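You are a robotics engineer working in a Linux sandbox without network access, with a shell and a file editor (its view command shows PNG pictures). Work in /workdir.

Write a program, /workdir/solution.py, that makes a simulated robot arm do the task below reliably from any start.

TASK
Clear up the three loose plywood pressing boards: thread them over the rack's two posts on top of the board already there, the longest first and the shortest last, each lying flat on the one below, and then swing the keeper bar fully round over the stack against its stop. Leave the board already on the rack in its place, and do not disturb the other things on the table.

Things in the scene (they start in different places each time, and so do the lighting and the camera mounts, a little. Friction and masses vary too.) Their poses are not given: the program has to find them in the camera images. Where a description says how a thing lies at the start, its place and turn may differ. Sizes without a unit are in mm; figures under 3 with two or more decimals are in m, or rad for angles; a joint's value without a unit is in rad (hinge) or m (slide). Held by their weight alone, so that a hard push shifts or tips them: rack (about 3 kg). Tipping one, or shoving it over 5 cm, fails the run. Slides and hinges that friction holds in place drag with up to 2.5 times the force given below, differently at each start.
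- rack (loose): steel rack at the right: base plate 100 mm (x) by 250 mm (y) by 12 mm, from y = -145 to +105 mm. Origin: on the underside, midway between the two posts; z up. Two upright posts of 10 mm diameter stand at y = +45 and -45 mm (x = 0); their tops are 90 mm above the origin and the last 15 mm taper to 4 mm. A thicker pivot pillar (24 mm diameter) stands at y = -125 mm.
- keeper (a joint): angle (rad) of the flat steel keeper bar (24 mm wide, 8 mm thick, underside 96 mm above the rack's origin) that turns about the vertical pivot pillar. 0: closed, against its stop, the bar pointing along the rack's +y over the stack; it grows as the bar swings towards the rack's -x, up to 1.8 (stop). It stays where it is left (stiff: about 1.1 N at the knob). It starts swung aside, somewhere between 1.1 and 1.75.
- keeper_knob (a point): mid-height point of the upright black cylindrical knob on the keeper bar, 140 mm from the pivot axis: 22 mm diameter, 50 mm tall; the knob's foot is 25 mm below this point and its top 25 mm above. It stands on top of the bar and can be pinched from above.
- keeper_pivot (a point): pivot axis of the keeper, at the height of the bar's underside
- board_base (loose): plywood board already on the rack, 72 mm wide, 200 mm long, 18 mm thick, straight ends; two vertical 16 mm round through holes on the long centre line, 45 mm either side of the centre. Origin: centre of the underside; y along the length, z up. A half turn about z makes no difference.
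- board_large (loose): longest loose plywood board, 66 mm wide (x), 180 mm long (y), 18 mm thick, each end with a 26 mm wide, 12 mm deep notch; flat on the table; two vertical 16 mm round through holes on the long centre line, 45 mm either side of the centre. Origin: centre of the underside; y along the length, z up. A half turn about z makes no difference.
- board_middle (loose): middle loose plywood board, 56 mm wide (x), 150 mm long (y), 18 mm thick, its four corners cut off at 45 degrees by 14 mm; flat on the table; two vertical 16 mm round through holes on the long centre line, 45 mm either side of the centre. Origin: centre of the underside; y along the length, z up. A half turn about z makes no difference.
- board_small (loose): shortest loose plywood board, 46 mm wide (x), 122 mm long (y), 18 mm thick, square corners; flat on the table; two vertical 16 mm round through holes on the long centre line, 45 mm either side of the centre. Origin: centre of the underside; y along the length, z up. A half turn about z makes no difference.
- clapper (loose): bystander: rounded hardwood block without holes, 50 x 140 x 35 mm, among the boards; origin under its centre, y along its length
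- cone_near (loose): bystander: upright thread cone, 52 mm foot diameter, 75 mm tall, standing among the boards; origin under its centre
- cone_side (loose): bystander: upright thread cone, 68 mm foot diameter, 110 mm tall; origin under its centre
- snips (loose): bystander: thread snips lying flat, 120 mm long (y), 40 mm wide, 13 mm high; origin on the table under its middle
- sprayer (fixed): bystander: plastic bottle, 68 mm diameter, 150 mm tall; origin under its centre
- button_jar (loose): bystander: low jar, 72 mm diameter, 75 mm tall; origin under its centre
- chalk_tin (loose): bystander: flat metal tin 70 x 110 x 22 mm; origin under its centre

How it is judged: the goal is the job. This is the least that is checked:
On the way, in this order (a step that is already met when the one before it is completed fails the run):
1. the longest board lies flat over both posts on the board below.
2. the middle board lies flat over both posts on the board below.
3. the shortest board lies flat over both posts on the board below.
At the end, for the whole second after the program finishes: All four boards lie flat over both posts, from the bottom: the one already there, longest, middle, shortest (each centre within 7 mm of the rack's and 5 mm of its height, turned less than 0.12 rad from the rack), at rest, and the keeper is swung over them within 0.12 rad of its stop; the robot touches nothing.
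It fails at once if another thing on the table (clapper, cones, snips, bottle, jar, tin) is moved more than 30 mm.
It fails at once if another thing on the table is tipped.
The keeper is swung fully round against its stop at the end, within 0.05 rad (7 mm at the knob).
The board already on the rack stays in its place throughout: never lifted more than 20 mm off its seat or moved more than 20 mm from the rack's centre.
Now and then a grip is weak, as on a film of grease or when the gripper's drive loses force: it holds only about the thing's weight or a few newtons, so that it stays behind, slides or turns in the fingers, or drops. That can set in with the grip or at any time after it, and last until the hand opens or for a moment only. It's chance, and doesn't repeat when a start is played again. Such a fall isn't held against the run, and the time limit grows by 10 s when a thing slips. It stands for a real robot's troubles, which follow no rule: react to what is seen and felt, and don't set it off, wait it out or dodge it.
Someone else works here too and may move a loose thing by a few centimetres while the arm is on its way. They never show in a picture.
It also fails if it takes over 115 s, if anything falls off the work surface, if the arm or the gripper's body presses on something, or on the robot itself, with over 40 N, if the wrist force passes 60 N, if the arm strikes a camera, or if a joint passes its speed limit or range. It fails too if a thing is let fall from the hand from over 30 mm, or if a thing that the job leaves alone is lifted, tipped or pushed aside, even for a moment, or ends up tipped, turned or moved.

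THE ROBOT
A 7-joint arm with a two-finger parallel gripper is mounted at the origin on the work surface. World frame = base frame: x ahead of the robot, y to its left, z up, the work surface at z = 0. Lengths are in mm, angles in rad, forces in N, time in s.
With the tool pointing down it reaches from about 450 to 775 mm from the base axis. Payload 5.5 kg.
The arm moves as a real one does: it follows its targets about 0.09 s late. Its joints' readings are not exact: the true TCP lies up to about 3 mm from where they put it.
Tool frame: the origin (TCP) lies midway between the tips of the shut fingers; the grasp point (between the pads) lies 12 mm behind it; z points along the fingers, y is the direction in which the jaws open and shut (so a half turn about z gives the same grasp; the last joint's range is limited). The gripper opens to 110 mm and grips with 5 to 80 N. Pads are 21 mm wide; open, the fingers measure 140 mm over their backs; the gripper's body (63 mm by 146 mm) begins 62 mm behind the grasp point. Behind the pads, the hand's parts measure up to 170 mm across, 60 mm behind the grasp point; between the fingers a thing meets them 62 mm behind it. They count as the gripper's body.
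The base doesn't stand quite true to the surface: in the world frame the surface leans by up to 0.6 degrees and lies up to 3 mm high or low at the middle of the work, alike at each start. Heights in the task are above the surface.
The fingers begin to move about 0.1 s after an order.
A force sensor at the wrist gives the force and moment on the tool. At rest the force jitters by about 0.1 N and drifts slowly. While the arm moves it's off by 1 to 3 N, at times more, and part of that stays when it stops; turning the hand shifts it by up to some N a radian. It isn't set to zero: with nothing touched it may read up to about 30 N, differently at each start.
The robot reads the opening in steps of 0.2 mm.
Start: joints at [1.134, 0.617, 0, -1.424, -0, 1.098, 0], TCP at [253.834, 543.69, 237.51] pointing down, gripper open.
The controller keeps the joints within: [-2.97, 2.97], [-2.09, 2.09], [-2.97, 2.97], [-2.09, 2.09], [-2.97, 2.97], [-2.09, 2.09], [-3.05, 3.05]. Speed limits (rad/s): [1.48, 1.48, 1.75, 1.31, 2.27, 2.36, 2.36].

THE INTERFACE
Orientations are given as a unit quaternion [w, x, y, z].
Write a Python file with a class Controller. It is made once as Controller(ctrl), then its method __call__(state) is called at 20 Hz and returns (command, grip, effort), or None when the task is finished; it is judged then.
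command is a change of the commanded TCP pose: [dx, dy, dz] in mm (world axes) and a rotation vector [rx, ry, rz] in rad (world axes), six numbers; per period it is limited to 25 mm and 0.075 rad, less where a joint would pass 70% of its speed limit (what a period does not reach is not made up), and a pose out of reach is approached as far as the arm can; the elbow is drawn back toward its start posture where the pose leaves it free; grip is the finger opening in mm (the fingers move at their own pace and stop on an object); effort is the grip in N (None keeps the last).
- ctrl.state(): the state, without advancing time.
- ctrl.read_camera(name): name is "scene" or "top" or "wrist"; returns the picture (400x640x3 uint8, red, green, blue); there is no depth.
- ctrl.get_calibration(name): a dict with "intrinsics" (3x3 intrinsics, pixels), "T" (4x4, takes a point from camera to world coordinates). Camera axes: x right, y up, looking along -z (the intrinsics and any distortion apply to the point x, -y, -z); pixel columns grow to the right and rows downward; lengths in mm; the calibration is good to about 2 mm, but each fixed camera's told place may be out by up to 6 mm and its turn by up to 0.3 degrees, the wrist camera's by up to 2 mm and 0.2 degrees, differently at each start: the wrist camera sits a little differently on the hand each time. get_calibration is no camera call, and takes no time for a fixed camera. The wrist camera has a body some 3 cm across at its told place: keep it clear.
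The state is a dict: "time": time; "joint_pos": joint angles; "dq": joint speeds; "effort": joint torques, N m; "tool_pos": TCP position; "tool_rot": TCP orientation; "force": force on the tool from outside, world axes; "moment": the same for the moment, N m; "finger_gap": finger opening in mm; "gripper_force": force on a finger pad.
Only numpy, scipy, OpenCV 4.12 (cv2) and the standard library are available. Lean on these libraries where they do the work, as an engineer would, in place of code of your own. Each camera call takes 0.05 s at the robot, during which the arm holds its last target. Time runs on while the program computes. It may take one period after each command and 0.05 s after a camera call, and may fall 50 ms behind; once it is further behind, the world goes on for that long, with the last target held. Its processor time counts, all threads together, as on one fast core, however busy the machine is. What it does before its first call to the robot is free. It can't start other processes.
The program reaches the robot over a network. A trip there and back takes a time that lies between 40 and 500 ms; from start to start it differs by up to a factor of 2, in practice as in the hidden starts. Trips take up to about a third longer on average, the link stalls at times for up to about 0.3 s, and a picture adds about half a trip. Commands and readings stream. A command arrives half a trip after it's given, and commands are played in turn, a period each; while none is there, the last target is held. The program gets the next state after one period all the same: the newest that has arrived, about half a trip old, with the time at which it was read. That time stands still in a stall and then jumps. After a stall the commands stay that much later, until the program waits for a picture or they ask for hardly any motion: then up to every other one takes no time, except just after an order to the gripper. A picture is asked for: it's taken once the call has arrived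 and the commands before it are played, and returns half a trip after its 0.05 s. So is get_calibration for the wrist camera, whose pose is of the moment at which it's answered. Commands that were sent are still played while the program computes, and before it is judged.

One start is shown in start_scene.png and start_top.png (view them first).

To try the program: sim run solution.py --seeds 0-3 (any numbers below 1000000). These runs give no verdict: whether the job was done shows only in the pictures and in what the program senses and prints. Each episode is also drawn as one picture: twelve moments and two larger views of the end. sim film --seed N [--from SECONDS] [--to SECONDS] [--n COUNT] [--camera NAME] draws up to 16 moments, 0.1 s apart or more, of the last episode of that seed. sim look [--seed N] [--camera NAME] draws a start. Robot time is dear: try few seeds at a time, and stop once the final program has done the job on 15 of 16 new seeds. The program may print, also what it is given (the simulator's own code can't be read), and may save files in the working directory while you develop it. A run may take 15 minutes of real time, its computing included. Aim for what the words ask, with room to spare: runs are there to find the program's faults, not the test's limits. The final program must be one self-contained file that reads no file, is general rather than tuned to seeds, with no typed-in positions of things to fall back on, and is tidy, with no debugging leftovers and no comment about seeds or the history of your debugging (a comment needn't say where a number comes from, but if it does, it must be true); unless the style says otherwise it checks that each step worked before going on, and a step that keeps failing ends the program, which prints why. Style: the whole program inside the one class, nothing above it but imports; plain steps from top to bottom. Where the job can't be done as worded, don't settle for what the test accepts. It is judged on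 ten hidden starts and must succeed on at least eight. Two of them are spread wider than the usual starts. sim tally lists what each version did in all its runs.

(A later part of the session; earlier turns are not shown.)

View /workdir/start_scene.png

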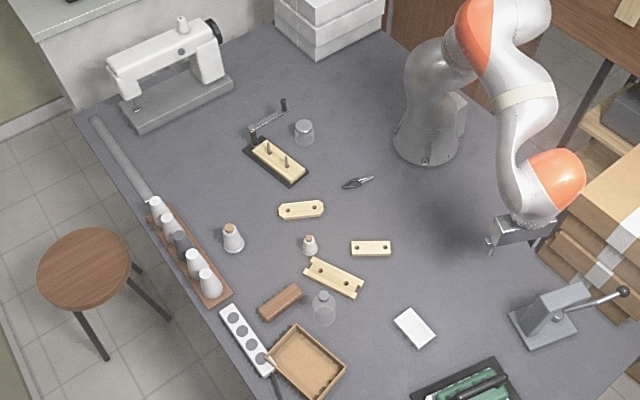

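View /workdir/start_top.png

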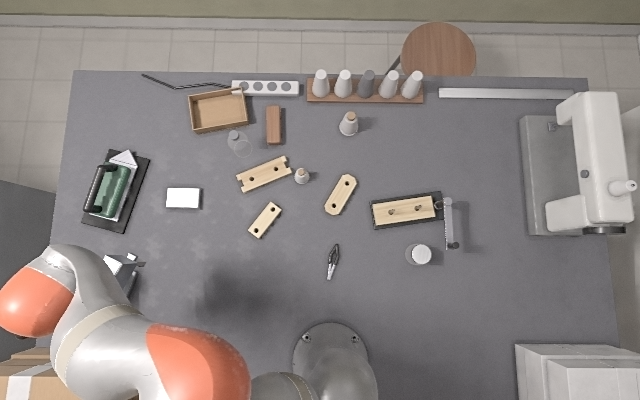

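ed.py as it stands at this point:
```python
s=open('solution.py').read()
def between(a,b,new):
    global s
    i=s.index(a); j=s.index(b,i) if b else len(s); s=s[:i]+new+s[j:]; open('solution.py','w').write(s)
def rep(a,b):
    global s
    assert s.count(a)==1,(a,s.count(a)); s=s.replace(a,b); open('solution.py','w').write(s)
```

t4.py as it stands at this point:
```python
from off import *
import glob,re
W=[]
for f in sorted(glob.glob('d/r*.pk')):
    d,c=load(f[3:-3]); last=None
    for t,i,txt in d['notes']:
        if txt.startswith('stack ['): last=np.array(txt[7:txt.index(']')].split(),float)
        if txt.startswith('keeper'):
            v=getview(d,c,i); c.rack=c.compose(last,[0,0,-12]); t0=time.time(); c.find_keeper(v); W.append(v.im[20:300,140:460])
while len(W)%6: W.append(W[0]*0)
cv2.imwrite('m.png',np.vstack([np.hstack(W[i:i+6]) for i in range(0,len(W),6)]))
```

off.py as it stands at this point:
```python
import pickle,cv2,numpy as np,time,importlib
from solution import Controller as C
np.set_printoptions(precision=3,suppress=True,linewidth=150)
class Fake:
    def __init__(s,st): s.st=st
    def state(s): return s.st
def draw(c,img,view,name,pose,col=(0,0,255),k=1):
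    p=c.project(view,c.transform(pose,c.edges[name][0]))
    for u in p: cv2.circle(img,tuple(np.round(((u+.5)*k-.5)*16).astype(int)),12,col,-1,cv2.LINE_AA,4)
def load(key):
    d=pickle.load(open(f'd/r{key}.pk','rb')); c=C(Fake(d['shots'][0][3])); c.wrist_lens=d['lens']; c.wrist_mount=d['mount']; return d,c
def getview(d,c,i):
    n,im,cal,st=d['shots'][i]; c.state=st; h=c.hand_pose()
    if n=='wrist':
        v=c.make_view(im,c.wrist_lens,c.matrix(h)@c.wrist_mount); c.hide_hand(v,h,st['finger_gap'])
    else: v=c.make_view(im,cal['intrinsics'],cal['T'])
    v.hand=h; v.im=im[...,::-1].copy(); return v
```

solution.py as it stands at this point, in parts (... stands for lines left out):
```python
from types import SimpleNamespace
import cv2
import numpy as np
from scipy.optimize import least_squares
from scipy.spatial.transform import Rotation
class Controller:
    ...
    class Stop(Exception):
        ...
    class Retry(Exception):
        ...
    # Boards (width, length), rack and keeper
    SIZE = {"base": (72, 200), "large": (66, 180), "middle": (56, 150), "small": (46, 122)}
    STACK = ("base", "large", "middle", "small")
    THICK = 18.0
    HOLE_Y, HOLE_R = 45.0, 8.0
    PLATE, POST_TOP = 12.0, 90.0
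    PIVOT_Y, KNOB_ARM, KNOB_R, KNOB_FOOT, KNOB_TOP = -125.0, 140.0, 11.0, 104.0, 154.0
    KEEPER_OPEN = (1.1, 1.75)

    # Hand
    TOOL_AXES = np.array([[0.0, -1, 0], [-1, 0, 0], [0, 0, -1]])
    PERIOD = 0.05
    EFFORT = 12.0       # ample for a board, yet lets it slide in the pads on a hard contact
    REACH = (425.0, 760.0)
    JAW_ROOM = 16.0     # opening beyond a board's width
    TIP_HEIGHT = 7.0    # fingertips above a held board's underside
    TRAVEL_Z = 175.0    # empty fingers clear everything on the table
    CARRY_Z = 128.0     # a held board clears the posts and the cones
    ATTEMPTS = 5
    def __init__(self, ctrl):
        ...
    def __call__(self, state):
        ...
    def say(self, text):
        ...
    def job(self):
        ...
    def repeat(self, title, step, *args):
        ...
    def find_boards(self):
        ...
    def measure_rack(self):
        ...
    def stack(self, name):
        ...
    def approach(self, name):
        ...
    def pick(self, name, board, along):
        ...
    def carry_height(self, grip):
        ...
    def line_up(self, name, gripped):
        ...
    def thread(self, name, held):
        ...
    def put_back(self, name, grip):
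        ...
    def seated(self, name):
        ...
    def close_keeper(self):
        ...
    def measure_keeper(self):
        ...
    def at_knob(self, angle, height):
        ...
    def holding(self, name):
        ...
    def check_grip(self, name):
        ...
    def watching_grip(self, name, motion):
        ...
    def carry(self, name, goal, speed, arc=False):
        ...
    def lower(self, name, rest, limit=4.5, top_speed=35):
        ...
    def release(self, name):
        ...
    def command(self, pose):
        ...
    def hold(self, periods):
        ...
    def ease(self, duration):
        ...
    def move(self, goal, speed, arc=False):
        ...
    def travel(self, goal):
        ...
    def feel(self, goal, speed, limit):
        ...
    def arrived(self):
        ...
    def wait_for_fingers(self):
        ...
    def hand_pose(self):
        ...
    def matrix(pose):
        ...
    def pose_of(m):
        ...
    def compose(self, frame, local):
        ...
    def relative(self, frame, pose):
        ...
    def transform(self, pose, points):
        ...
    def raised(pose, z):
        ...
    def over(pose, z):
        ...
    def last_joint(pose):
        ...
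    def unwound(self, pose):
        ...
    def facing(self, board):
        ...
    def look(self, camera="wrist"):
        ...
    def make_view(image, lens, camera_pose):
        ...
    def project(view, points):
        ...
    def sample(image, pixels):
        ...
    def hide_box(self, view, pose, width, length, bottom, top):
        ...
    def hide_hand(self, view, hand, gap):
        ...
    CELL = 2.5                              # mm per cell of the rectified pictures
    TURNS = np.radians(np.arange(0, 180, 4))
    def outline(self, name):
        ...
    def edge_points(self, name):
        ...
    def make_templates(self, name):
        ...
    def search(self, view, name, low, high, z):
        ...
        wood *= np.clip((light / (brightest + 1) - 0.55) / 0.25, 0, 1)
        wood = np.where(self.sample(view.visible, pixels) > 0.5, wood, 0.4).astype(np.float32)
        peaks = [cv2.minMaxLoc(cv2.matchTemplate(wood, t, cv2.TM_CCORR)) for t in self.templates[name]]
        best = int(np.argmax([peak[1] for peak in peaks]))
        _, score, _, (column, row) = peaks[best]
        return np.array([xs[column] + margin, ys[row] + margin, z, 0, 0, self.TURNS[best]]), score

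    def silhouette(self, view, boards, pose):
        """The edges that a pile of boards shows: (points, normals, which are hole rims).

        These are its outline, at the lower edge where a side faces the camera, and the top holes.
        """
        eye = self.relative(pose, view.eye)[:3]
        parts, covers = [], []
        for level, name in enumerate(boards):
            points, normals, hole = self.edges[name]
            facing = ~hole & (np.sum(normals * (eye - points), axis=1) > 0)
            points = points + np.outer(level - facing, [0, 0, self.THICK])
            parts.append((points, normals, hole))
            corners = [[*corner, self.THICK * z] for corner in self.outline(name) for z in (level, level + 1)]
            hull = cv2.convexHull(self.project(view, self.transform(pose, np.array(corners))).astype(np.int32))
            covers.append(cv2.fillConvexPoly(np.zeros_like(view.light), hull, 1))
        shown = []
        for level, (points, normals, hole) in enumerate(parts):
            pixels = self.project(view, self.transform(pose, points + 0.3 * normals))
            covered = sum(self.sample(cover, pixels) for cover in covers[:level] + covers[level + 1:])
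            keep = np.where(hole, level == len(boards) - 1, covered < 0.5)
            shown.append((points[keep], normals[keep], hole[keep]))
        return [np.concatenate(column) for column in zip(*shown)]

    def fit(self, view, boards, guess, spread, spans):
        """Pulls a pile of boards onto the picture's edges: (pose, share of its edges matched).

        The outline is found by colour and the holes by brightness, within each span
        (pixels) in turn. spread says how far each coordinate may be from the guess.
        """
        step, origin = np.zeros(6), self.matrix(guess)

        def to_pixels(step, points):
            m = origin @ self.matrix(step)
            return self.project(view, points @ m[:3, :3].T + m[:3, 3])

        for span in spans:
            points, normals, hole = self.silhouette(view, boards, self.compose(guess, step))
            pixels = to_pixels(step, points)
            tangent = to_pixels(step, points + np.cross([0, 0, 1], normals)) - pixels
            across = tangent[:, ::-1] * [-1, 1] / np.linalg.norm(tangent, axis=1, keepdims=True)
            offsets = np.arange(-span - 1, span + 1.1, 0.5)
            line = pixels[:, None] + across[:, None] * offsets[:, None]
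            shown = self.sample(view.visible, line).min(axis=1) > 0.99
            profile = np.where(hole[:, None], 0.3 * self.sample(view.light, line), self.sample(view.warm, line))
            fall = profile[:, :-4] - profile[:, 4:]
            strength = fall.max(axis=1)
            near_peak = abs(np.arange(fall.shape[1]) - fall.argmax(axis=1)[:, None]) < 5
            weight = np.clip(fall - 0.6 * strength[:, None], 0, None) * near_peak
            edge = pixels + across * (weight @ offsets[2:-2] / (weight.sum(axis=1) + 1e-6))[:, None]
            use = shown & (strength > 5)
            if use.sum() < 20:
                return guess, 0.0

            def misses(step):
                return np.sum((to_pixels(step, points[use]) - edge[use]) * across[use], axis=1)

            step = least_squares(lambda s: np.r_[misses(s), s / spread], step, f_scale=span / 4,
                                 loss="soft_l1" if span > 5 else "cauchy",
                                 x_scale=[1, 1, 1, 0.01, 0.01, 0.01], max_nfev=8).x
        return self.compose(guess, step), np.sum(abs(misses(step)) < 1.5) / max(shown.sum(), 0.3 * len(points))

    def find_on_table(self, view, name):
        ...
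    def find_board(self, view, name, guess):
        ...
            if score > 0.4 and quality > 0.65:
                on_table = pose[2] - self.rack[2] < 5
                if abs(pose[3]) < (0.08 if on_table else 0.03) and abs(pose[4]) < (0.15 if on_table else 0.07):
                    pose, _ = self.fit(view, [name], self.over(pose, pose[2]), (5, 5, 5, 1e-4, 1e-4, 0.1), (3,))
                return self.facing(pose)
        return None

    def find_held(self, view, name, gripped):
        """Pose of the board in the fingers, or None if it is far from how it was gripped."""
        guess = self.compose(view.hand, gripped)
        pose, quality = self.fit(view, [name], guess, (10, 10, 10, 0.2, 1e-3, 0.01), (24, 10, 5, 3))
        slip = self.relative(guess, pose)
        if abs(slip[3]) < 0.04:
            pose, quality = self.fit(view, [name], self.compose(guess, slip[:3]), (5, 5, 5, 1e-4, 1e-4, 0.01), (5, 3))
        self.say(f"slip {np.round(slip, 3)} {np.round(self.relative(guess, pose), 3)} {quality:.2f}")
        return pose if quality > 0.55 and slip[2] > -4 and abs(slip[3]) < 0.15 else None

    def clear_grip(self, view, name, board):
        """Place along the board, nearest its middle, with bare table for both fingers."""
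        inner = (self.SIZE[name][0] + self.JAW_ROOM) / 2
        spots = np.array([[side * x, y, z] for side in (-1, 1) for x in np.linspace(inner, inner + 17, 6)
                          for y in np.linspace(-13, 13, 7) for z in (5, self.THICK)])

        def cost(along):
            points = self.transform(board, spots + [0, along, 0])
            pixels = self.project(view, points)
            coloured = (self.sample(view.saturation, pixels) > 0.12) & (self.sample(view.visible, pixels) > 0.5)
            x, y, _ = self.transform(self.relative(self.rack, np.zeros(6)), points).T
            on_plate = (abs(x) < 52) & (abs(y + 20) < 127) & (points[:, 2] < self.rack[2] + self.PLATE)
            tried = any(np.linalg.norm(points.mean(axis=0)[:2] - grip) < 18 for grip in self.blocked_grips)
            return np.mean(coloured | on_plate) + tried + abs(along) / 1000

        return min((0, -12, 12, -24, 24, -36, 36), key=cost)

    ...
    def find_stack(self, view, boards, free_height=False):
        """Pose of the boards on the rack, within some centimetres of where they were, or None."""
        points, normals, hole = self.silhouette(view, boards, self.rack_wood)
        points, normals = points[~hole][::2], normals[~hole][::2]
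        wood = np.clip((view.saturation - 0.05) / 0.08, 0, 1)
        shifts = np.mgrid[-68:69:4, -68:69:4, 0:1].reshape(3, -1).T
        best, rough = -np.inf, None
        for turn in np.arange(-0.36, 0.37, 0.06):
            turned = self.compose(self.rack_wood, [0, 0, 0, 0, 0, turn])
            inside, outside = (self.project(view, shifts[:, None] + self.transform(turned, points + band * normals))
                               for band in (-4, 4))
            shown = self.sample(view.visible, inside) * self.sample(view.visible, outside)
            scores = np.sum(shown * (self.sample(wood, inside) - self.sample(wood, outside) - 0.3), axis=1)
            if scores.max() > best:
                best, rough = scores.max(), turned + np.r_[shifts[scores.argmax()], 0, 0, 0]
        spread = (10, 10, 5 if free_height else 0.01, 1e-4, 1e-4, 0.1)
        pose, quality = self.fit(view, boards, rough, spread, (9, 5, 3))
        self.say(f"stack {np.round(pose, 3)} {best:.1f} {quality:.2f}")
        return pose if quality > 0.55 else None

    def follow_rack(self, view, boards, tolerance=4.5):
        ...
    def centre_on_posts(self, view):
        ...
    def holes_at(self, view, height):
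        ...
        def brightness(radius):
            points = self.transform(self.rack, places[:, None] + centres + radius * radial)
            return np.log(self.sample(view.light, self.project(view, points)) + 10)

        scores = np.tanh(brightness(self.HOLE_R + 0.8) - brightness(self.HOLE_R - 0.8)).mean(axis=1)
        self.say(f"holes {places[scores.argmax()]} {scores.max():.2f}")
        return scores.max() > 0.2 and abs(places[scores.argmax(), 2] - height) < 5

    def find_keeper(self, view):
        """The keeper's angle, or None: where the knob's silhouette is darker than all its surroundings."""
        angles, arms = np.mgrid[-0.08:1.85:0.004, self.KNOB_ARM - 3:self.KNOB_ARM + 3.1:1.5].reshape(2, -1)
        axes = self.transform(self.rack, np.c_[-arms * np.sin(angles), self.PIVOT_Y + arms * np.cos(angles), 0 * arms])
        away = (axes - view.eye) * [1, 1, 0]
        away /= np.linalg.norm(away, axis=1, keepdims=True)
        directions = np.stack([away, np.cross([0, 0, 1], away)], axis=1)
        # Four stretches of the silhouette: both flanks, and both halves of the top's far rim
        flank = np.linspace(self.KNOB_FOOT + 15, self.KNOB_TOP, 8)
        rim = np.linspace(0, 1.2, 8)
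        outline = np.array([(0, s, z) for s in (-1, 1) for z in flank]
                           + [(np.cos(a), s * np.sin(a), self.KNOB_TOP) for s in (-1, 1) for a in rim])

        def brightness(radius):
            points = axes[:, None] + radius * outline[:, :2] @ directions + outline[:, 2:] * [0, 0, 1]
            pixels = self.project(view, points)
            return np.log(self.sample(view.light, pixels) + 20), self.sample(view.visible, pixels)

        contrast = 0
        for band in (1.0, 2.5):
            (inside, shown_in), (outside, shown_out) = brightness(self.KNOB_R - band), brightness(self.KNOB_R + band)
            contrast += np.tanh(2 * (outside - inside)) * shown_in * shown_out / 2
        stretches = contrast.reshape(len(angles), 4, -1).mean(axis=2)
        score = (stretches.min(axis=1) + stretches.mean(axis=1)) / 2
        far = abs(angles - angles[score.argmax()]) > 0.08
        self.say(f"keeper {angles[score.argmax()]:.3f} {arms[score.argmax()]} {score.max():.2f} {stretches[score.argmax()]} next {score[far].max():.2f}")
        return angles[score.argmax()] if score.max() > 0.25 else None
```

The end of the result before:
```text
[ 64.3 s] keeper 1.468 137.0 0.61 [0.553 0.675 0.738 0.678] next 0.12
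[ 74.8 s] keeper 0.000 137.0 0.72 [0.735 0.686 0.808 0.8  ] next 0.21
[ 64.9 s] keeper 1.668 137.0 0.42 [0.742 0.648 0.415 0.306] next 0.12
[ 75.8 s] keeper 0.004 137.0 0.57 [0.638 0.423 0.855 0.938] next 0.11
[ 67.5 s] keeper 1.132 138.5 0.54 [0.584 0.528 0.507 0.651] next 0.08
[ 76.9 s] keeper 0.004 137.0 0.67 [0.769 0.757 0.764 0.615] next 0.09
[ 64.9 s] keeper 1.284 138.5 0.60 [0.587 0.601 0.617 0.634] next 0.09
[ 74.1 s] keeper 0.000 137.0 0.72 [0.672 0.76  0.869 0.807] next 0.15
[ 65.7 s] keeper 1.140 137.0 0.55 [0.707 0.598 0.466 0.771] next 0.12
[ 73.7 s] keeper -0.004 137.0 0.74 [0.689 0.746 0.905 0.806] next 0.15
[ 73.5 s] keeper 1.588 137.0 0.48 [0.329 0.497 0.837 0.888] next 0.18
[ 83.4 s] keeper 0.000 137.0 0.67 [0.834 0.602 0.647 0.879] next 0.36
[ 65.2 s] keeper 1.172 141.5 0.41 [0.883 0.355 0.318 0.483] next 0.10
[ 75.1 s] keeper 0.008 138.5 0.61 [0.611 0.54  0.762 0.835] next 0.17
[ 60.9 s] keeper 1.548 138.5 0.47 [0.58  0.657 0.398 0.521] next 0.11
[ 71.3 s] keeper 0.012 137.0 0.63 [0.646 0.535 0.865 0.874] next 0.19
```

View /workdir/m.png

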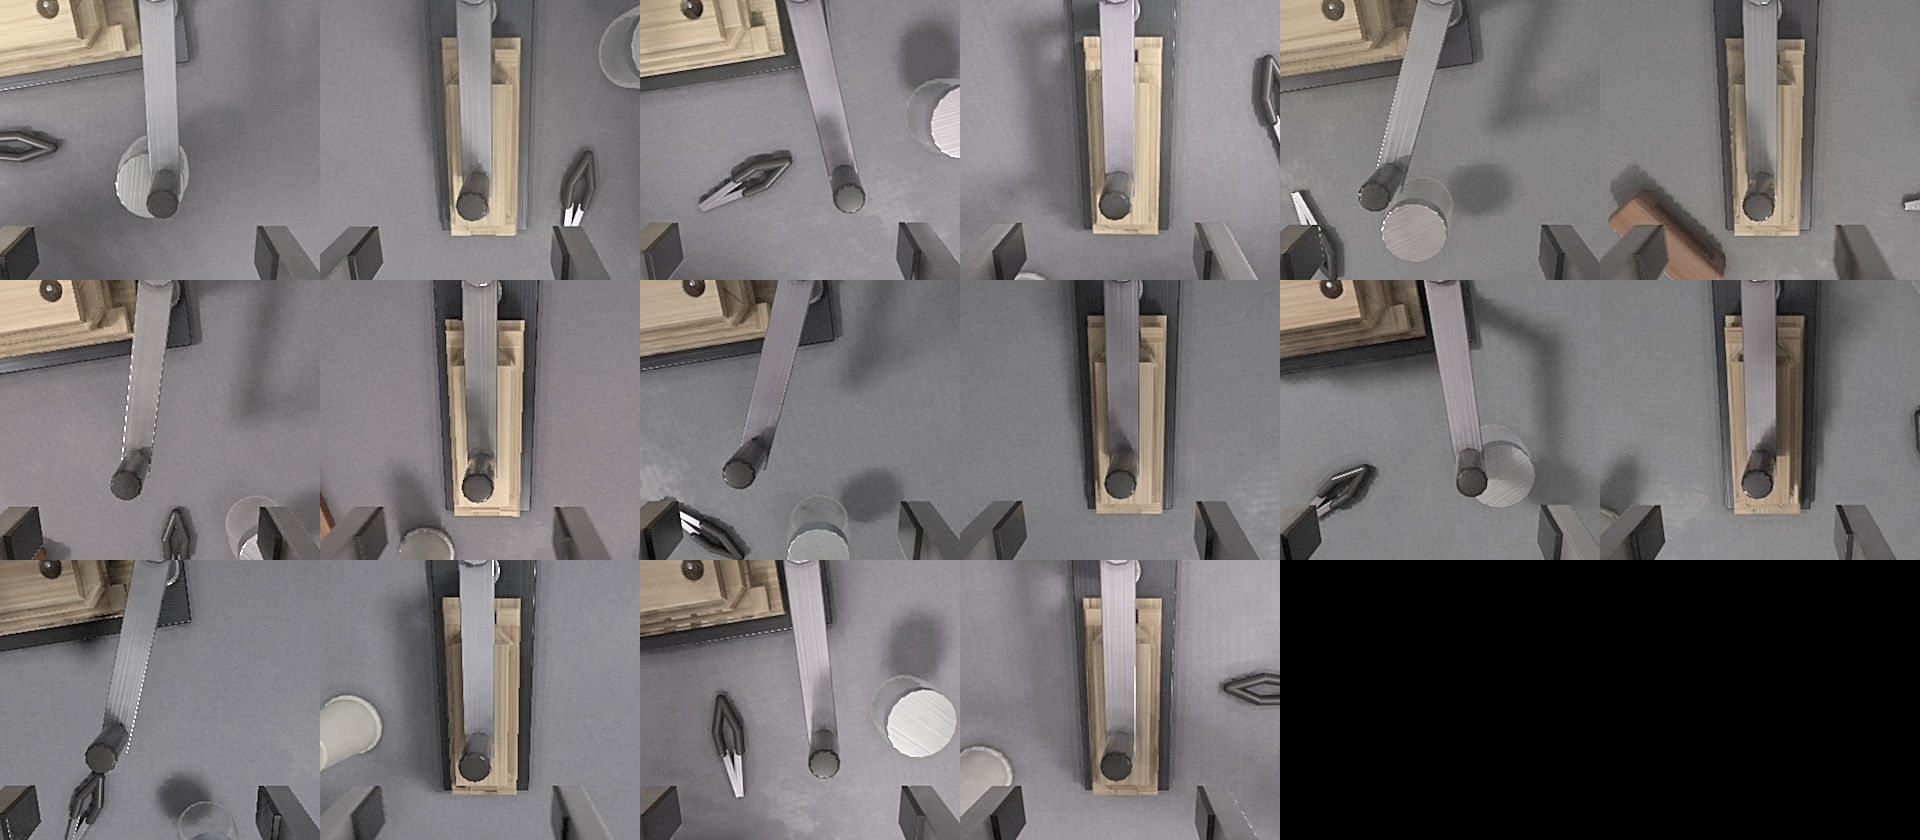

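```bash
cd /workdir; python3 - <<'E'
from ed import *
between("    def find_keeper",None,'''    def find_keeper(self, view):
        """The keeper's angle, or None: the best match for the dark knob and the bar's two edges."""
        angles = np.arange(-0.08, 1.85, 0.004)
        radial = self.transform(self.rack, np.c_[-np.sin(angles), np.cos(angles), 0 * angles]) - self.rack[:3]
        pivot = self.compose(self.rack, [0, self.PIVOT_Y, 0])[:3]

        def contrast(origins, forward, inner, outer):
            """Step in brightness between two sets of (forward, left, up) points, for each angle."""
            axes = np.stack([forward, np.cross([0, 0, 1], forward), np.tile([0, 0, 1], (len(angles), 1))], axis=1)
            a, b = (self.project(view, origins[:, None] + points @ axes) for points in (inner, outer))
            step = np.log((self.sample(view.light, b) + 20) / (self.sample(view.light, a) + 20))
            return step * self.sample(view.visible, a) * self.sample(view.visible, b)

        # The knob must be darker on both flanks and on both halves of its top's far rim
        flank, rim = np.linspace(self.KNOB_FOOT + 15, self.KNOB_TOP - 2, 8), np.linspace(0, 1.2, 8)
        outline = np.array([(0, s, z) for s in (-1, 1) for z in flank]
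                           + [(np.cos(a), s * np.sin(a), self.KNOB_TOP - 2) for s in (-1, 1) for a in rim])
        knob = -1
        for arm in self.KNOB_ARM + np.arange(-4.5, 3.1, 1.5):
            centres = pivot + arm * radial
            away = (centres - view.eye) * [1, 1, 0]
            away /= np.linalg.norm(away, axis=1, keepdims=True)
            inner, outer = (outline * [r, r, 1] for r in (self.KNOB_R - 1.5, self.KNOB_R + 1.5))
            stretches = np.tanh(2 * contrast(centres, away, inner, outer)).reshape(len(angles), 4, -1).mean(axis=2)
            knob = np.maximum(knob, (stretches.min(axis=1) + stretches.mean(axis=1)) / 2)

        # The bar may be brighter or darker than what lies under it
        sides = np.array([(r, s, self.KNOB_FOOT) for s in (-1, 1) for r in np.linspace(25, 125, 25)])
        bar = 0
        for inside, outside in ((-1.5, 0.5), (-0.5, 1.5)):
            inner, outer = (sides * [1, self.BAR / 2 + offset, 1] for offset in (inside, outside))
            bar += np.tanh(5 * abs(contrast(np.tile(pivot, (len(angles), 1)), radial, inner, outer))).mean(axis=1) / 2
        score = knob + bar
        far = abs(angles - angles[score.argmax()]) > 0.08
        self.say(f"keeper {angles[score.argmax()]:.3f} {score.max():.2f} knob {knob[score.argmax()]:.2f} next {score[far].max():.2f} bar {angles[bar.argmax()]:.3f} {bar.max():.2f} {bar[far].max():.2f}")
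        return angles[score.argmax()] if score.max() > 0.6 else None
''')
rep("    KEEPER_OPEN =","    BAR = 24.0\n    KEEPER_OPEN =")
rep('''            profile = np.where(hole[:, None], 0.3 * self.sample(view.light, line), self.sample(view.warm, line))
''','''            top_edge = points[:, 2] == tops
            profile = (~hole[:, None] * self.sample(view.warm, line)
                       + 0.3 * top_edge[:, None] * self.sample(view.light, line))
''')
rep("points, normals, hole = self.silhouette(view, boards, self.compose(guess, step))","points, normals, hole, lower = self.silhouette(view, boards, self.compose(guess, step))")
rep('''            top_edge = points[:, 2] == tops
''','')
rep("0.3 * top_edge[:, None]","0.3 * ~lower[:, None]")
rep("points, normals, hole = self.silhouette(view, boards, self.rack_wood)","points, normals, hole, _ = self.silhouette(view, boards, self.rack_wood)")
between("    def silhouette","    def fit",'''    def silhouette(self, view, boards, pose):
        """The edges that a pile of boards shows: (points, normals, is a hole rim, is a lower edge).

        These are its outline, at the lower edge where a side faces the camera, and the top holes.
        """
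        eye = self.relative(pose, view.eye)[:3]
        parts, covers = [], []
        for level, name in enumerate(boards):
            points, normals, hole = self.edges[name]
            lower = ~hole & (np.sum(normals * (eye - points), axis=1) > 0)
            parts.append((points + np.outer(level - lower, [0, 0, self.THICK]), normals, hole, lower))
            corners = [[*corner, self.THICK * z] for corner in self.outline(name) for z in (level, level + 1)]
            hull = cv2.convexHull(self.project(view, self.transform(pose, np.array(corners))).astype(np.int32))
            covers.append(cv2.fillConvexPoly(np.zeros_like(view.light), hull, 1))
        shown = []
        for level, (points, normals, hole, lower) in enumerate(parts):
            pixels = self.project(view, self.transform(pose, points + 0.3 * normals))
            covered = sum(self.sample(cover, pixels) for cover in covers[:level] + covers[level + 1:])
            keep = np.where(hole, level == len(boards) - 1, covered < 0.5)
            shown.append((points[keep], normals[keep], hole[keep], lower[keep]))
        return [np.concatenate(column) for column in zip(*shown)]

''')
rep('''        return self.compose(guess, step), np.sum(abs(misses(step)) < 1.5) / max(shown.sum(), 0.3 * len(points))
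''','''        matched = np.zeros(len(points), bool)
        matched[use] = abs(misses(step)) < 1.5
        against_wood = ~hole & (self.sample(view.saturation, pixels + 5 * across) > 0.12)
        telling = shown & ~against_wood
        return self.compose(guess, step), np.sum(matched & telling) / max(telling.sum(), 0.25 * len(points))
''')
E
python3 t4.py
cat > t5.py <<'E'
from off import *
import glob,re
W=[]
for f in sorted(glob.glob('d/r*.pk')):
    d,c=load(f[3:-3]); c.say=lambda t:msgs.append(t)
    for t,i,txt in d['notes']:
        if txt.startswith('slip'):
            v=getview(d,c,i); gap=c.state['finger_gap']; name=min(c.SIZE,key=lambda n:abs(c.SIZE[n][0]-gap)); msgs=[]
            P=[c.find_held(v,name,np.array(g,float)) for g in ([0,0,-7,0,0,0],[0,8,-4,0,0,0],[0,-8,-7,0.1,0,0])]
            print(f[3:9],name,txt[-4:],[m[-4:] for m in msgs],[None if p is None else c.relative(v.hand,p)[:4].round(2) for p in P])
            if float(txt[-4:])<.82:
                if P[0] is not None: draw(c,v.im,v,name,P[0])
                W.append(v.im[20:350,140:500])
while len(W)%4: W.append(W[0]*0)
cv2.imwrite('m.png',np.vstack([np.hstack(W[i:i+4]) for i in range(0,len(W),4)]))
E
python3 t5.py
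```

View /workdir/m.png

```text
[ 64.3 s] keeper 1.468 1.52 knob 0.73 next 0.52 bar 1.464 0.80 0.41
[ 74.8 s] keeper -0.004 1.42 knob 0.78 next 0.44 bar 0.008 0.65 0.30
[ 64.9 s] keeper 1.668 1.20 knob 0.51 next 0.51 bar 1.668 0.69 0.41
[ 75.8 s] keeper 0.000 1.23 knob 0.69 next 0.35 bar 0.008 0.65 0.28
[ 67.5 s] keeper 1.128 1.24 knob 0.55 next 0.45 bar 1.136 0.71 0.39
[ 76.9 s] keeper 0.000 1.34 knob 0.70 next 0.41 bar 0.000 0.65 0.32
[ 64.9 s] keeper 1.284 1.44 knob 0.65 next 0.55 bar 1.280 0.80 0.46
[ 74.1 s] keeper 0.004 1.57 knob 0.76 next 0.54 bar 0.004 0.81 0.39
[ 65.7 s] keeper 1.140 1.23 knob 0.54 next 0.53 bar 1.144 0.69 0.47
[ 73.7 s] keeper -0.004 1.64 knob 0.83 next 0.50 bar -0.004 0.81 0.39
[ 73.5 s] keeper 1.588 1.40 knob 0.65 next 0.58 bar 1.592 0.76 0.49
[ 83.4 s] keeper -0.004 1.47 knob 0.74 next 0.65 bar -0.004 0.73 0.42
[ 65.2 s] keeper 1.172 1.21 knob 0.47 next 0.60 bar 1.172 0.74 0.49
[ 75.1 s] keeper 0.008 1.39 knob 0.72 next 0.49 bar 0.016 0.69 0.35
[ 60.9 s] keeper 1.548 1.34 knob 0.57 next 0.62 bar 1.556 0.78 0.49
[ 71.3 s] keeper 0.008 1.42 knob 0.77 next 0.56 bar 0.020 0.78 0.38
309302 large 0.93 ['0.93', '0.93', '0.94'] [array([-1.19,  0.  , -7.26, -0.  ]), array([-1.19,  0.01, -7.27, -0.  ]), array([-1.15, -0.02, -7.06, -0.  ])]
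309302 middle 0.94 ['0.94', '0.94', '0.53'] [array([-1.23,  0.14, -6.92, -0.  ]), array([-1.23,  0.14, -6.92, -0.  ]), None]
309302 small 1.00 ['0.98', '0.98', '0.98'] [array([-1.34,  0.18, -7.08, -0.  ]), array([-1.34,  0.18, -7.07, -0.  ]), array([-1.33,  0.16, -6.93, -0.  ])]
311848 large 0.91 ['0.88', '0.88', '0.88'] [array([-0.25,  0.11, -8.18,  0.  ]), None, array([-0.39,  0.18, -8.63,  0.01])]
311848 middle 0.85 ['0.79', '0.79', '0.62'] [array([-0.6 , -0.21, -9.08,  0.  ]), None, array([ 7.13,  0.33, 12.94, -0.  ])]
311848 small 0.81 ['0.83', '0.35', '0.83'] [array([-0.68, -0.13, -9.29,  0.  ]), None, array([-0.68, -0.14, -9.24, -0.  ])]
320547 large 0.92 ['0.89', '0.89', '0.90'] [array([ 1.08, -0.08, -7.18, -0.  ]), array([ 1.08, -0.08, -7.17, -0.  ]), array([ 1.04, -0.01, -7.22,  0.  ])]
320547 middle 0.81 ['0.85', '0.85', '0.83'] [array([ 0.86, -0.05, -7.68, -0.  ]), array([ 0.86, -0.05, -7.66, -0.  ]), array([ 0.93, -0.09, -7.  , -0.02])]
320547 small 0.90 ['0.88', '0.88', '0.90'] [array([ 1.16,  0.31, -6.6 ,  0.  ]), array([ 1.16,  0.31, -6.6 ,  0.  ]), array([ 1.16,  0.36, -6.94,  0.01])]
320552 large 0.77 ['0.92', '0.92', '0.92'] [array([ 0.47,  0.04, -7.48,  0.  ]), array([ 0.47,  0.04, -7.48,  0.  ]), array([ 0.46,  0.06, -7.56,  0.  ])]
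320552 middle 0.89 ['0.89', '0.89', '0.94'] [array([ 0.61,  0.  , -6.88, -0.  ]), array([ 0.62,  0.01, -6.88, -0.  ]), array([ 0.83, -0.04, -6.03, -0.02])]
320552 small 0.94 ['0.94', '0.94', '1.00'] [array([ 0.53,  0.56, -6.35, -0.  ]), array([ 0.53,  0.55, -6.34, -0.  ]), array([ 0.77,  0.48, -5.3 , -0.02])]
321096 large 0.93 ['0.92', '0.93', '0.91'] [array([ 0.65, -0.11, -7.17, -0.  ]), array([ 0.65, -0.11, -7.19, -0.  ]), array([ 0.66, -0.16, -6.98, -0.  ])]
321096 middle 0.96 ['0.89', '0.89', '0.96'] [array([ 0.4 , -0.04, -7.53, -0.  ]), array([ 0.4 , -0.04, -7.52, -0.  ]), array([ 0.32, -0.11, -6.61, -0.02])]
321096 small 0.90 ['0.90', '0.90', '0.50'] [array([ 0.65,  0.07, -7.05, -0.  ]), array([ 0.65,  0.07, -7.04, -0.  ]), None]
334637 large 0.97 ['1.00', '1.00', '1.00'] [array([ 0.29,  0.07, -7.83, -0.  ]), array([ 0.29,  0.07, -7.84, -0.  ]), array([ 0.38, -0.19, -6.8 , -0.02])]
334637 middle 0.87 ['0.87', '0.87', '0.89'] [array([ 0.33, -0.01, -5.88, -0.04]), array([ 0.33,  0.01, -5.93, -0.04]), array([ 0.43,  0.19, -6.48, -0.03])]
334637 middle 0.84 ['0.85', '0.85', '0.89'] [array([  0.28,   0.38, -11.67,  -0.  ]), None, None]
334637 small 0.92 ['0.83', '0.83', '0.90'] [array([ 0.27,  0.17, -8.09, -0.  ]), array([ 0.28,  0.17, -8.09, -0.  ]), array([ 0.44,  0.11, -7.18, -0.02])]
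340627 large 0.87 ['0.88', '0.88', '0.89'] [array([-1.4 , -0.14, -8.57,  0.  ]), None, array([-1.51,  0.05, -9.41,  0.02])]
340627 middle 0.81 ['0.87', '0.85', '0.48'] [array([-1.31,  0.06, -8.9 , -0.  ]), None, None]
340627 small 0.75 ['0.40', '0.37', '0.72'] [None, None, array([-0.89,  0.03, -9.77,  0.01])]
347965 large 0.79 ['0.86', '0.86', '0.86'] [array([-0.11,  0.13, -8.94,  0.  ]), None, array([-0.16,  0.27, -9.35,  0.01])]
347965 middle 0.96 ['0.91', '0.91', '0.96'] [array([ 0.68,  0.06, -7.93, -0.  ]), array([ 0.69,  0.06, -7.93, -0.  ]), array([ 0.71,  0.01, -7.59, -0.  ])]
347965 small 0.98 ['0.96', '0.96', '0.94'] [array([ 0.66,  0.49, -7.29, -0.  ]), array([ 0.66,  0.49, -7.27, -0.  ]), array([ 0.71,  0.44, -6.9 , -0.01])]
```

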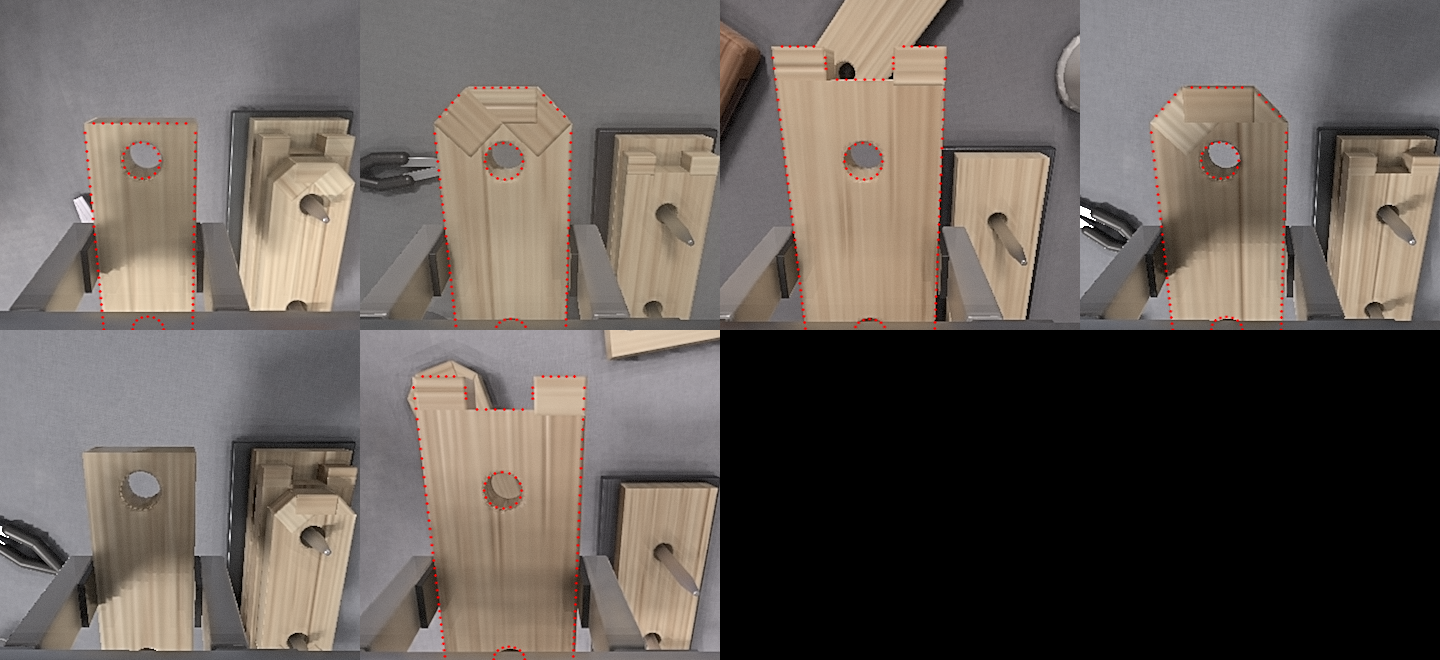

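```bash
cd /workdir; python3 - <<'E'
from ed import *
rep('''            profile = (~hole[:, None] * self.sample(view.warm, line)
                       + 0.3 * ~lower[:, None] * self.sample(view.light, line))
''','''            profile = self.sample(view.warm, line) + 0.3 * hole[:, None] * self.sample(view.light, line)
''')
rep("points, normals, hole, lower = self.silhouette(view, boards, self.compose(guess, step))","points, normals, hole = self.silhouette(view, boards, self.compose(guess, step))")
rep("points, normals, hole, _ = self.silhouette","points, normals, hole = self.silhouette")
rep("(points, normals, is a hole rim, is a lower edge)","(points, normals, which are hole rims)")
rep("normals, hole, lower))","normals, hole))")
rep("(points, normals, hole, lower) in","(points, normals, hole) in")
rep("hole[keep], lower[keep]))","hole[keep]))")
rep("score.max() > 0.6 else","score.max() > 0.8 else")
between("    def find_held","    def clear_grip",'''    def find_held(self, view, name, gripped):
        """Pose of the board in the fingers, or None if it is far from how it was gripped."""
        guess = self.compose(view.hand, gripped)
        starts = [self.compose(guess, [0, y, 0]) for y in (0, -6, 6)]
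        fits = [self.fit(view, [name], start, (5, 10, 10, 0.1, 1e-3, 0.01), (12, 6, 3)) for start in starts]
        pose, quality = max(fits, key=lambda fit: fit[1])
        slip = self.relative(guess, pose)
        if abs(slip[3]) < 0.04:
            pose, _ = self.fit(view, [name], self.compose(guess, slip[:3]), (5, 5, 5, 1e-4, 1e-4, 0.01), (5, 3))
        self.say(f"slip {np.round(slip, 3)} {np.round(self.relative(guess, pose), 3)} {quality:.2f}")
        return pose if quality > 0.6 and np.all(abs(slip[:4]) < (4, 12, 4.5, 0.12)) else None

''')
rep("The outline is found by colour and the holes by brightness, within each span\n        (pixels) in turn.","The outline is found by colour and the holes also by brightness, within each span\n        (pixels) in turn.")
E
python3 t5.py | cut -c1-190
cat > t6.py <<'E'
from off import *
import glob,re
for f in sorted(glob.glob('d/r*.pk')):
    d,c=load(f[3:-3]); c.say=lambda t:msgs.append(t); c.rack=np.zeros(6); out=[]
    for t,i,txt in d['notes']:
        n=txt.split()[0]
        if n in c.STACK and '[' in txt and d['shots'][i][0]=='wrist':
            old=np.array(txt[txt.index('[')+1:txt.index(']')].split(),float); msgs=[]
            v=getview(d,c,i); p=c.find_board(v,n,old)
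            out.append(f"{n[0]} {msgs[-1][-9:]} {(p-old)[:3].round(1)}")
    print(out)
E
python3 t6.py
```

```text
309302 large 0.93 ['0.94', '0.96', '0.94'] [array([-1.16,  0.03, -7.16, -0.  ]), array([-1.16,  0.03, -7.15, -0.  ]), array([-1.16,  0.04, -7.12, -0.  ])]
309302 middle 0.94 ['0.96', '0.96', '0.94'] [array([-1.22,  0.18, -6.8 , -0.  ]), array([-1.22,  0.18, -6.79, -0.  ]), array([-1.12,  0.13, -6.32, -0.01])]
309302 small 1.00 ['1.00', '0.98', '1.00'] [array([-1.24,  0.23, -6.74, -0.  ]), array([-1.24,  0.24, -6.74, -0.  ]), array([-1.22,  0.21, -6.5 , -0.01])]
311848 large 0.91 ['0.93', '0.95', '0.93'] [array([ 0.09,  0.15, -7.54, -0.  ]), array([ 0.08,  0.15, -7.55, -0.  ]), array([ 0.05,  0.22, -7.75,  0.  ])]
311848 middle 0.85 ['0.92', '0.94', '0.91'] [array([-0.03, -0.08, -7.46, -0.  ]), array([-0.03, -0.08, -7.45, -0.  ]), array([ 0.03,  0.12, -7.26, -0.01])]
311848 small 0.81 ['0.92', '0.92', '0.92'] [array([-0.04,  0.22, -7.32, -0.  ]), array([-0.04,  0.22, -7.31, -0.  ]), None]
320547 large 0.92 ['0.96', '0.95', '0.96'] [array([ 1.11, -0.06, -7.15, -0.  ]), array([ 1.1 , -0.06, -7.15, -0.  ]), array([ 1.09, -0.03, -7.18,  0.  ])]
320547 middle 0.81 ['0.94', '0.96', '0.94'] [array([ 0.98, -0.03, -7.05, -0.  ]), array([ 1.  , -0.05, -6.99, -0.  ]), None]
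320547 small 0.90 ['0.98', '1.00', '0.98'] [array([ 1.12,  0.36, -6.43, -0.  ]), array([ 1.12,  0.36, -6.43, -0.  ]), array([ 1.19,  0.33, -6.1 , -0.01])]
320552 large 0.77 ['0.92', '0.95', '0.92'] [array([ 0.4 ,  0.11, -7.42,  0.  ]), array([ 0.41,  0.11, -7.43,  0.  ]), array([ 0.37,  0.16, -7.61,  0.  ])]
320552 middle 0.89 ['0.96', '0.98', '0.98'] [array([ 0.41,  0.02, -7.18, -0.  ]), array([ 0.4 ,  0.02, -7.19, -0.  ]), array([ 0.54, -0.04, -6.85, -0.01])]
320552 small 0.94 ['1.00', '0.96', '1.00'] [array([ 0.49,  0.57, -6.26, -0.  ]), array([ 0.51,  0.58, -6.26, -0.  ]), None]
321096 large 0.93 ['0.97', '0.97', '0.97'] [array([ 0.62, -0.08, -6.97, -0.  ]), array([ 0.62, -0.08, -6.96, -0.  ]), array([ 0.62,  0.01, -7.25,  0.01])]
321096 middle 0.96 ['1.00', '0.98', '1.00'] [array([ 0.56, -0.  , -7.05, -0.  ]), array([ 0.55,  0.  , -7.07, -0.  ]), array([ 0.71, -0.06, -6.48, -0.01])]
321096 small 0.90 ['0.98', '0.98', '0.98'] [array([ 0.64,  0.1 , -6.95, -0.  ]), array([ 0.65,  0.1 , -6.95, -0.  ]), array([ 0.72,  0.02, -6.22, -0.02])]
334637 large 0.97 ['0.99', '0.99', '0.99'] [array([ 0.35,  0.09, -7.33, -0.  ]), array([ 0.35,  0.09, -7.34, -0.  ]), array([ 0.4 ,  0.  , -6.97, -0.01])]
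334637 middle 0.87 ['0.98', '0.92', '1.00'] [array([ 0.32,  0.25, -7.05, -0.  ]), array([ 0.32,  0.26, -7.07, -0.  ]), None]
334637 middle 0.84 ['0.96', '0.95', '0.96'] [array([  0.35,   0.43, -11.31,  -0.  ]), None, None]
334637 small 0.92 ['0.96', '0.94', '0.96'] [array([ 0.37,  0.4 , -6.72, -0.  ]), array([ 0.37,  0.4 , -6.71, -0.  ]), array([ 0.48,  0.3 , -5.87, -0.02])]
340627 large 0.87 ['0.88', '0.95', '0.87'] [array([-0.75,  0.02, -7.31,  0.  ]), array([-0.74,  0.01, -7.29,  0.  ]), array([-0.8 ,  0.06, -7.53,  0.  ])]
340627 middle 0.81 ['0.96', '0.90', '0.88'] [array([-0.72,  0.05, -6.  , -0.05]), array([-0.92,  0.16, -7.78, -0.  ]), array([-0.77,  0.13, -6.93, -0.02])]
340627 small 0.75 ['0.79', '0.79', '0.82'] [array([-0.73,  0.75, -7.25, -0.  ]), array([-0.25,  0.12, -5.07, -0.05]), array([-0.77,  0.28, -7.77,  0.02])]
347965 large 0.79 ['0.92', '0.92', '0.91'] [array([ 0.62,  0.02, -7.32,  0.  ]), array([ 0.62,  0.01, -7.32,  0.  ]), array([ 0.57,  0.13, -7.65,  0.01])]
347965 middle 0.96 ['0.98', '0.98', '0.98'] [array([ 0.71,  0.05, -7.22, -0.  ]), array([ 0.71,  0.06, -7.21, -0.  ]), array([ 0.43,  0.03, -8.12,  0.03])]
347965 small 0.98 ['0.98', '0.98', '0.96'] [array([ 0.73,  0.51, -7.13, -0.  ]), array([ 0.72,  0.51, -7.13, -0.  ]), array([ 0.83,  0.46, -6.64, -0.01])]
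['l 0.78 0.97 [0.1 0.3 0.3]', 'l 0.55 0.99 [0. 0. 0.]', 'm 0.82 1.00 [-0.1 -0.  -0.3]', 'm 0.66 0.99 [ 0.1 -0.1  0. ]', 's 0.77 0.96 [0.2 0.2 0.3]', 's 0.69 0.98 [0.4 0.4 0.2]']
['l 0.85 1.00 [ 0.2 -0.3 -0.3]', 'l 0.65 1.00 [ 0. -0.  0.]', 'm 0.82 0.98 [-0.1 -0.  -0.4]', 'm 0.68 0.99 [-0.1 -0.  -0.1]', 's 0.83 1.00 [0.1 0.1 0.1]', 's 0.74 0.95 [0.5 0.4 0.4]']
['l 0.84 0.99 [ 0.2 -0.2 -0.2]', 'l 0.61 0.98 [ 0.2 -0.2  0.2]', 'm 0.80 0.96 [ 0.1  0.1 -0.2]', 'm 0.67 1.00 [0.  0.1 0. ]', 's 0.78 0.98 [0.3 0.1 0.3]', 's 0.71 0.99 [0.7 0.1 0.2]']
['l 0.77 0.97 [0.1 0.1 0.1]', 'l 0.57 0.98 [0.1 0.  0.1]', 'm 0.81 0.96 [ 0.2 -0.2  0.3]', 'm 0.68 0.99 [ 0.1 -0.1  0. ]', 's 0.79 0.95 [0.  0.3 0.3]', 's 0.65 0.97 [0.  1.  0.4]']
['l 0.82 0.96 [0.2 0.2 0.2]', 'l 0.60 0.99 [ 0.1 -0.   0.1]', 'm 0.82 1.00 [ 0.1  0.  -0.1]', 'm 0.66 1.00 [ 0.1  0.1 -0. ]', 's 0.84 1.00 [ 0.2 -0.2  0.3]', 's 0.69 0.88 [ 0.1 -0.3  0. ]']
['l 0.83 1.00 [-0.  -0.4 -0.3]', 'l 0.65 0.99 [ 0.  -0.1  0.1]', 'm 0.84 0.99 [ 0.   0.  -0.1]', 'm 0.75 1.00 [-0.  -0.1  0. ]', 's 0.83 0.99 [-0.  -0.2 -0.1]', 's 0.77 0.99 [ 0.2 -0.8  0.6]']
['l 0.81 1.00 [ 0.   0.  -0.1]', 'l 0.60 0.99 [0.  0.2 0.2]', 'm 0.79 1.00 [ 0.   0.1 -0.3]', 'm 0.64 1.00 [-0.   0.2  0.1]', 's 0.75 0.96 [ 0.4 -0.1  0.6]', 's 0.72 0.99 [ 0.7 -0.3  0.3]']
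['l 0.84 1.00 [ 0.  -0.  -0.3]', 'l 0.60 0.99 [-0.1 -0.1 -0.1]', 'm 0.84 1.00 [-0.  -0.1 -0.2]', 'm 0.70 0.99 [ 0.  -0.1  0.1]', 's 0.81 1.00 [ 0.2 -0.   0.2]', 's 0.74 1.00 [ 1.2 -0.2  0.9]']
['l 0.79 0.97 [0.1 0.2 0.1]', 'l 0.59 0.99 [ 0.  -0.1 -0. ]', 'm 0.80 1.00 [ 0.  -0.  -0.2]', 'm 0.68 0.99 [ 0.1 -0.  -0. ]', 's 0.82 1.00 [-0.  -0.3 -0.2]', 's 0.75 1.00 [ 0.1 -0.7  0.3]']
```

```bash
cd /workdir; python3 - <<'E'
from ed import *
rep("        if abs(slip[3]) < 0.04:","        if abs(slip[3]) < 0.06:")
r=open('rec.txt').read()
r=r.replace("if out is None or (st['time'] > 112 and len(s.log) % 20 == 0):","if out is None or len(s.log) % 40 == 0:").replace("                print('saved', key)","                if out is None or len(s.log) == 40: print('saved', key)")
open('rec.txt','w').write(r)
E
cat > inj.txt <<'E'

_Rec = Controller
class Controller(_Rec):
    plan = PLAN
    fire = None
    def arm(s, name, phase):
        if (name, phase) in s.plan:
            s.fire = (s.plan[(name, phase)], name); s.plan = {k: v for k, v in s.plan.items() if k != (name, phase)}; s.k = 0
    def line_up(s, name, g):
        s.arm(name, 'carry'); return (yield from super().line_up(name, g))
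    def thread(s, name, g):
        s.arm(name, 'thread'); return (yield from super().thread(name, g))
    def __call__(s, st):
        out = super().__call__(st)
        if out is not None and s.fire:
            s.k += 1
            if s.k == s.fire[0]: print('INJECT', st['time'], s.target)
            if s.fire[0] <= s.k < s.fire[0] + 2: out = (out[0], s.SIZE[s.fire[1]][0] + 1.5, out[2])
        return out
E
cat > inj.sh <<'E'
cat solution.py rec.txt > dev$1.py; sed "s/PLAN/$2/" inj.txt >> dev$1.py; sim run dev$1.py --seeds $1 > out$1.txt; rm dev$1.py; grep -Ev "tip|stack \[|slip \[" out$1.txt
E
sh inj.sh 7 "{('large','carry'):22,('middle','thread'):24}"; sh inj.sh 10 "{('large','thread'):1,('small','thread'):10}"
```

```text
seed 7: ran (31.92 s, 1.17 s of it while the program computed)
  peaks (forces smoothed over 0.04 s; joint_speed as a share of its limit): {'wrist_N': 2.71, 'joint_speed': 0.64}
  printed:
    [  0.7 s] base [ 702.5 -100.    12.     0.     0.     3. ] 0.79
    [  0.7 s] large [615.   237.5    0.     0.     0.     1.68] 0.69
    [  0.7 s] middle [362.5  225.     0.     0.     0.     1.05] 0.74
    [  0.7 s] small [482.5    0.     0.     0.     0.     1.33] 0.75
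    [  0.7 s] finding the boards: done
    saved 308439
    [  5.0 s] measuring the rack: done
    [  7.5 s] large [611.9   238.906   1.452   0.009  -0.018   1.68 ] 0.77 0.96
    [  9.2 s] large [612.25  239.282   0.794   0.005  -0.026   1.68 ] 0.58 0.98
    INJECT 15.2917 [608.755  59.296 128.     -0.      0.     -0.503]
    [ 16.9 s] stacking the large board: it slipped from the fingers
    [ 18.1 s] large [596.013  -1.936  24.788  -0.244  -0.099   2.787] 0.52 0.98
    [ 19.8 s] large [584.908  64.998   9.22   -0.213  -0.189   0.779] 0.17 0.15
    [ 19.8 s] large [595.629  -1.367  24.369  -0.248  -0.106   2.788] 0.27 0.97
    [ 19.8 s] large [595.603  -1.349  24.334  -0.249  -0.108   2.788] 0.24 0.98
    [ 19.8 s] large [640.942  39.341  95.546  -0.04   -0.004   1.593] 0.16 0.21
    [ 19.8 s] stacking the large board: it was lost from sight
    [ 21.6 s] large [595.913  -2.203  24.901  -0.245  -0.099   2.786] 0.52 0.98
    [ 23.3 s] large [584.675  66.62    3.856  -0.261  -0.285   0.876] 0.19 0.13
    [ 23.3 s] large [595.695  -1.437  24.428  -0.246  -0.101   2.786] 0.31 0.98
    [ 23.3 s] large [595.69   -1.449  24.422  -0.245  -0.102   2.787] 0.27 0.98
    [ 23.3 s] large [640.913  47.797  90.      0.      0.      1.047] 0.14 0.00
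    [ 23.3 s] stacking the large board: it was lost from sight
    [ 25.1 s] large [595.862  -2.336  24.846  -0.246  -0.099   2.786] 0.52 0.98
    [ 26.8 s] large [583.977  66.122   4.926  -0.206  -0.353   0.876] 0.17 0.12
    [ 26.8 s] large [595.662  -1.271  24.374  -0.249  -0.105   2.787] 0.27 0.97
    [ 26.8 s] large [595.67   -1.287  24.388  -0.248  -0.103   2.787] 0.24 0.97
    [ 26.8 s] large [640.938  38.732  95.939  -0.037   0.015   1.593] 0.16 0.21
    [ 26.8 s] stacking the large board: it was lost from sight
    [ 28.7 s] large [595.842  -2.298  24.9    -0.247  -0.099   2.786] 0.52 0.97
    [ 30.4 s] large [582.531  69.404  17.773  -0.059  -0.348   0.838] 0.19 0.14
    [ 30.4 s] large [595.714  -1.528  24.442  -0.244  -0.101   2.787] 0.31 0.98
    [ 30.4 s] large [595.55   -1.417  24.281  -0.244  -0.114   2.79 ] 0.27 0.98
    [ 30.4 s] large [640.842  47.702  90.      0.      0.      1.047] 0.14 0.00
    [ 30.4 s] stacking the large board: it was lost from sight
    [ 30.4 s] stopped: stacking the large board failed 5 times
    saved 308439
seed 7 drawn, picture: /workdir/pics/film_13_7.png
1 run
seed 10: ran (105.39 s, 2.76 s of it while the program computed)
  peaks (forces smoothed over 0.04 s; joint_speed as a share of its limit): {'wrist_N': 25.72, 'joint_speed': 0.61}
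  printed:
    [  0.7 s] base [ 617.5  -277.5    12.      0.      0.      2.93] 0.82
    [  0.7 s] large [655.   215.     0.     0.     0.     2.23] 0.77
    [  0.7 s] middle [685.    87.5    0.     0.     0.     1.82] 0.78
    [  0.7 s] small [397.5  315.     0.     0.     0.     2.79] 0.79
    [  0.7 s] finding the boards: done
    saved 347049
    [  5.5 s] measuring the rack: done
    [  8.4 s] large [650.492 212.562   0.769  -0.004  -0.024   2.222] 0.85 1.00
    [ 10.2 s] large [651.048 212.203  -0.022  -0.004   0.008   2.222] 0.61 0.98
    INJECT 17.2417 [ 519.227 -177.665  127.849    0.       0.      -0.215]
    [ 18.5 s] stacking the large board: it slipped from the fingers
    [ 20.1 s] large [ 520.746 -178.413   -1.044   -0.007   -0.017    2.91 ] 0.80 0.96
    [ 22.0 s] large [ 521.246 -178.501   -1.599   -0.006    0.005    2.91 ] 0.60 0.98
    [ 35.5 s] touch [-4.42   1.844 12.808] -0.91
    [ 37.7 s] holes [ 0. -1. 48.] 0.71
    [ 37.7 s] stacking the large board: done
    [ 40.1 s] middle [681.253  87.057   0.316  -0.007  -0.014   1.798] 0.83 1.00
    [ 41.8 s] middle [681.369  87.089  -0.874   0.001  -0.018   1.798] 0.65 1.00
    [ 54.5 s] touch [-3.252  0.726  9.6  ] -1.01
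    [ 56.5 s] holes [ 0.   0.  64.5] 0.70
    [ 56.5 s] stacking the middle board: done
    [ 60.0 s] small [393.164 311.552  -0.141   0.008  -0.017   2.796] 0.81 0.99
    [ 61.7 s] small [393.523 312.212   0.114  -0.004  -0.019   2.794] 0.70 0.88
    INJECT 70.6 [ 582.886 -252.38   118.944    0.       0.      -0.215]
    [ 71.3 s] stacking the small board: it slipped from the fingers
    [ 72.6 s] holes [-1.   0.  64.5] 0.67
    [ 73.6 s] small [ 527.228 -245.169   -2.85     0.01    -0.01     2.891] 0.79 1.00
    [ 75.7 s] small [ 527.777 -245.234   -2.082   -0.006   -0.026    2.888] 0.65 0.97
    [ 87.4 s] touch [-2.865  1.367 11.782] -0.79
    [ 89.3 s] holes [ 0.  0. 84.] 0.74
    [ 89.3 s] stacking the small board: done
    [ 92.5 s] keeper 1.392 1.19 knob 0.54 next 0.51 bar 1.392 0.65 0.46
    [101.7 s] stop [-3.438  1.417  1.847] [  3.101  15.031 124.037  -0.     -0.      3.108]
    [103.8 s] keeper 0.000 1.44 knob 0.81 next 0.45 bar 0.008 0.70 0.34
    [103.8 s] closing the keeper: done
    saved 347049
seed 10 drawn, picture: /workdir/pics/film_14_10.png
1 run
```

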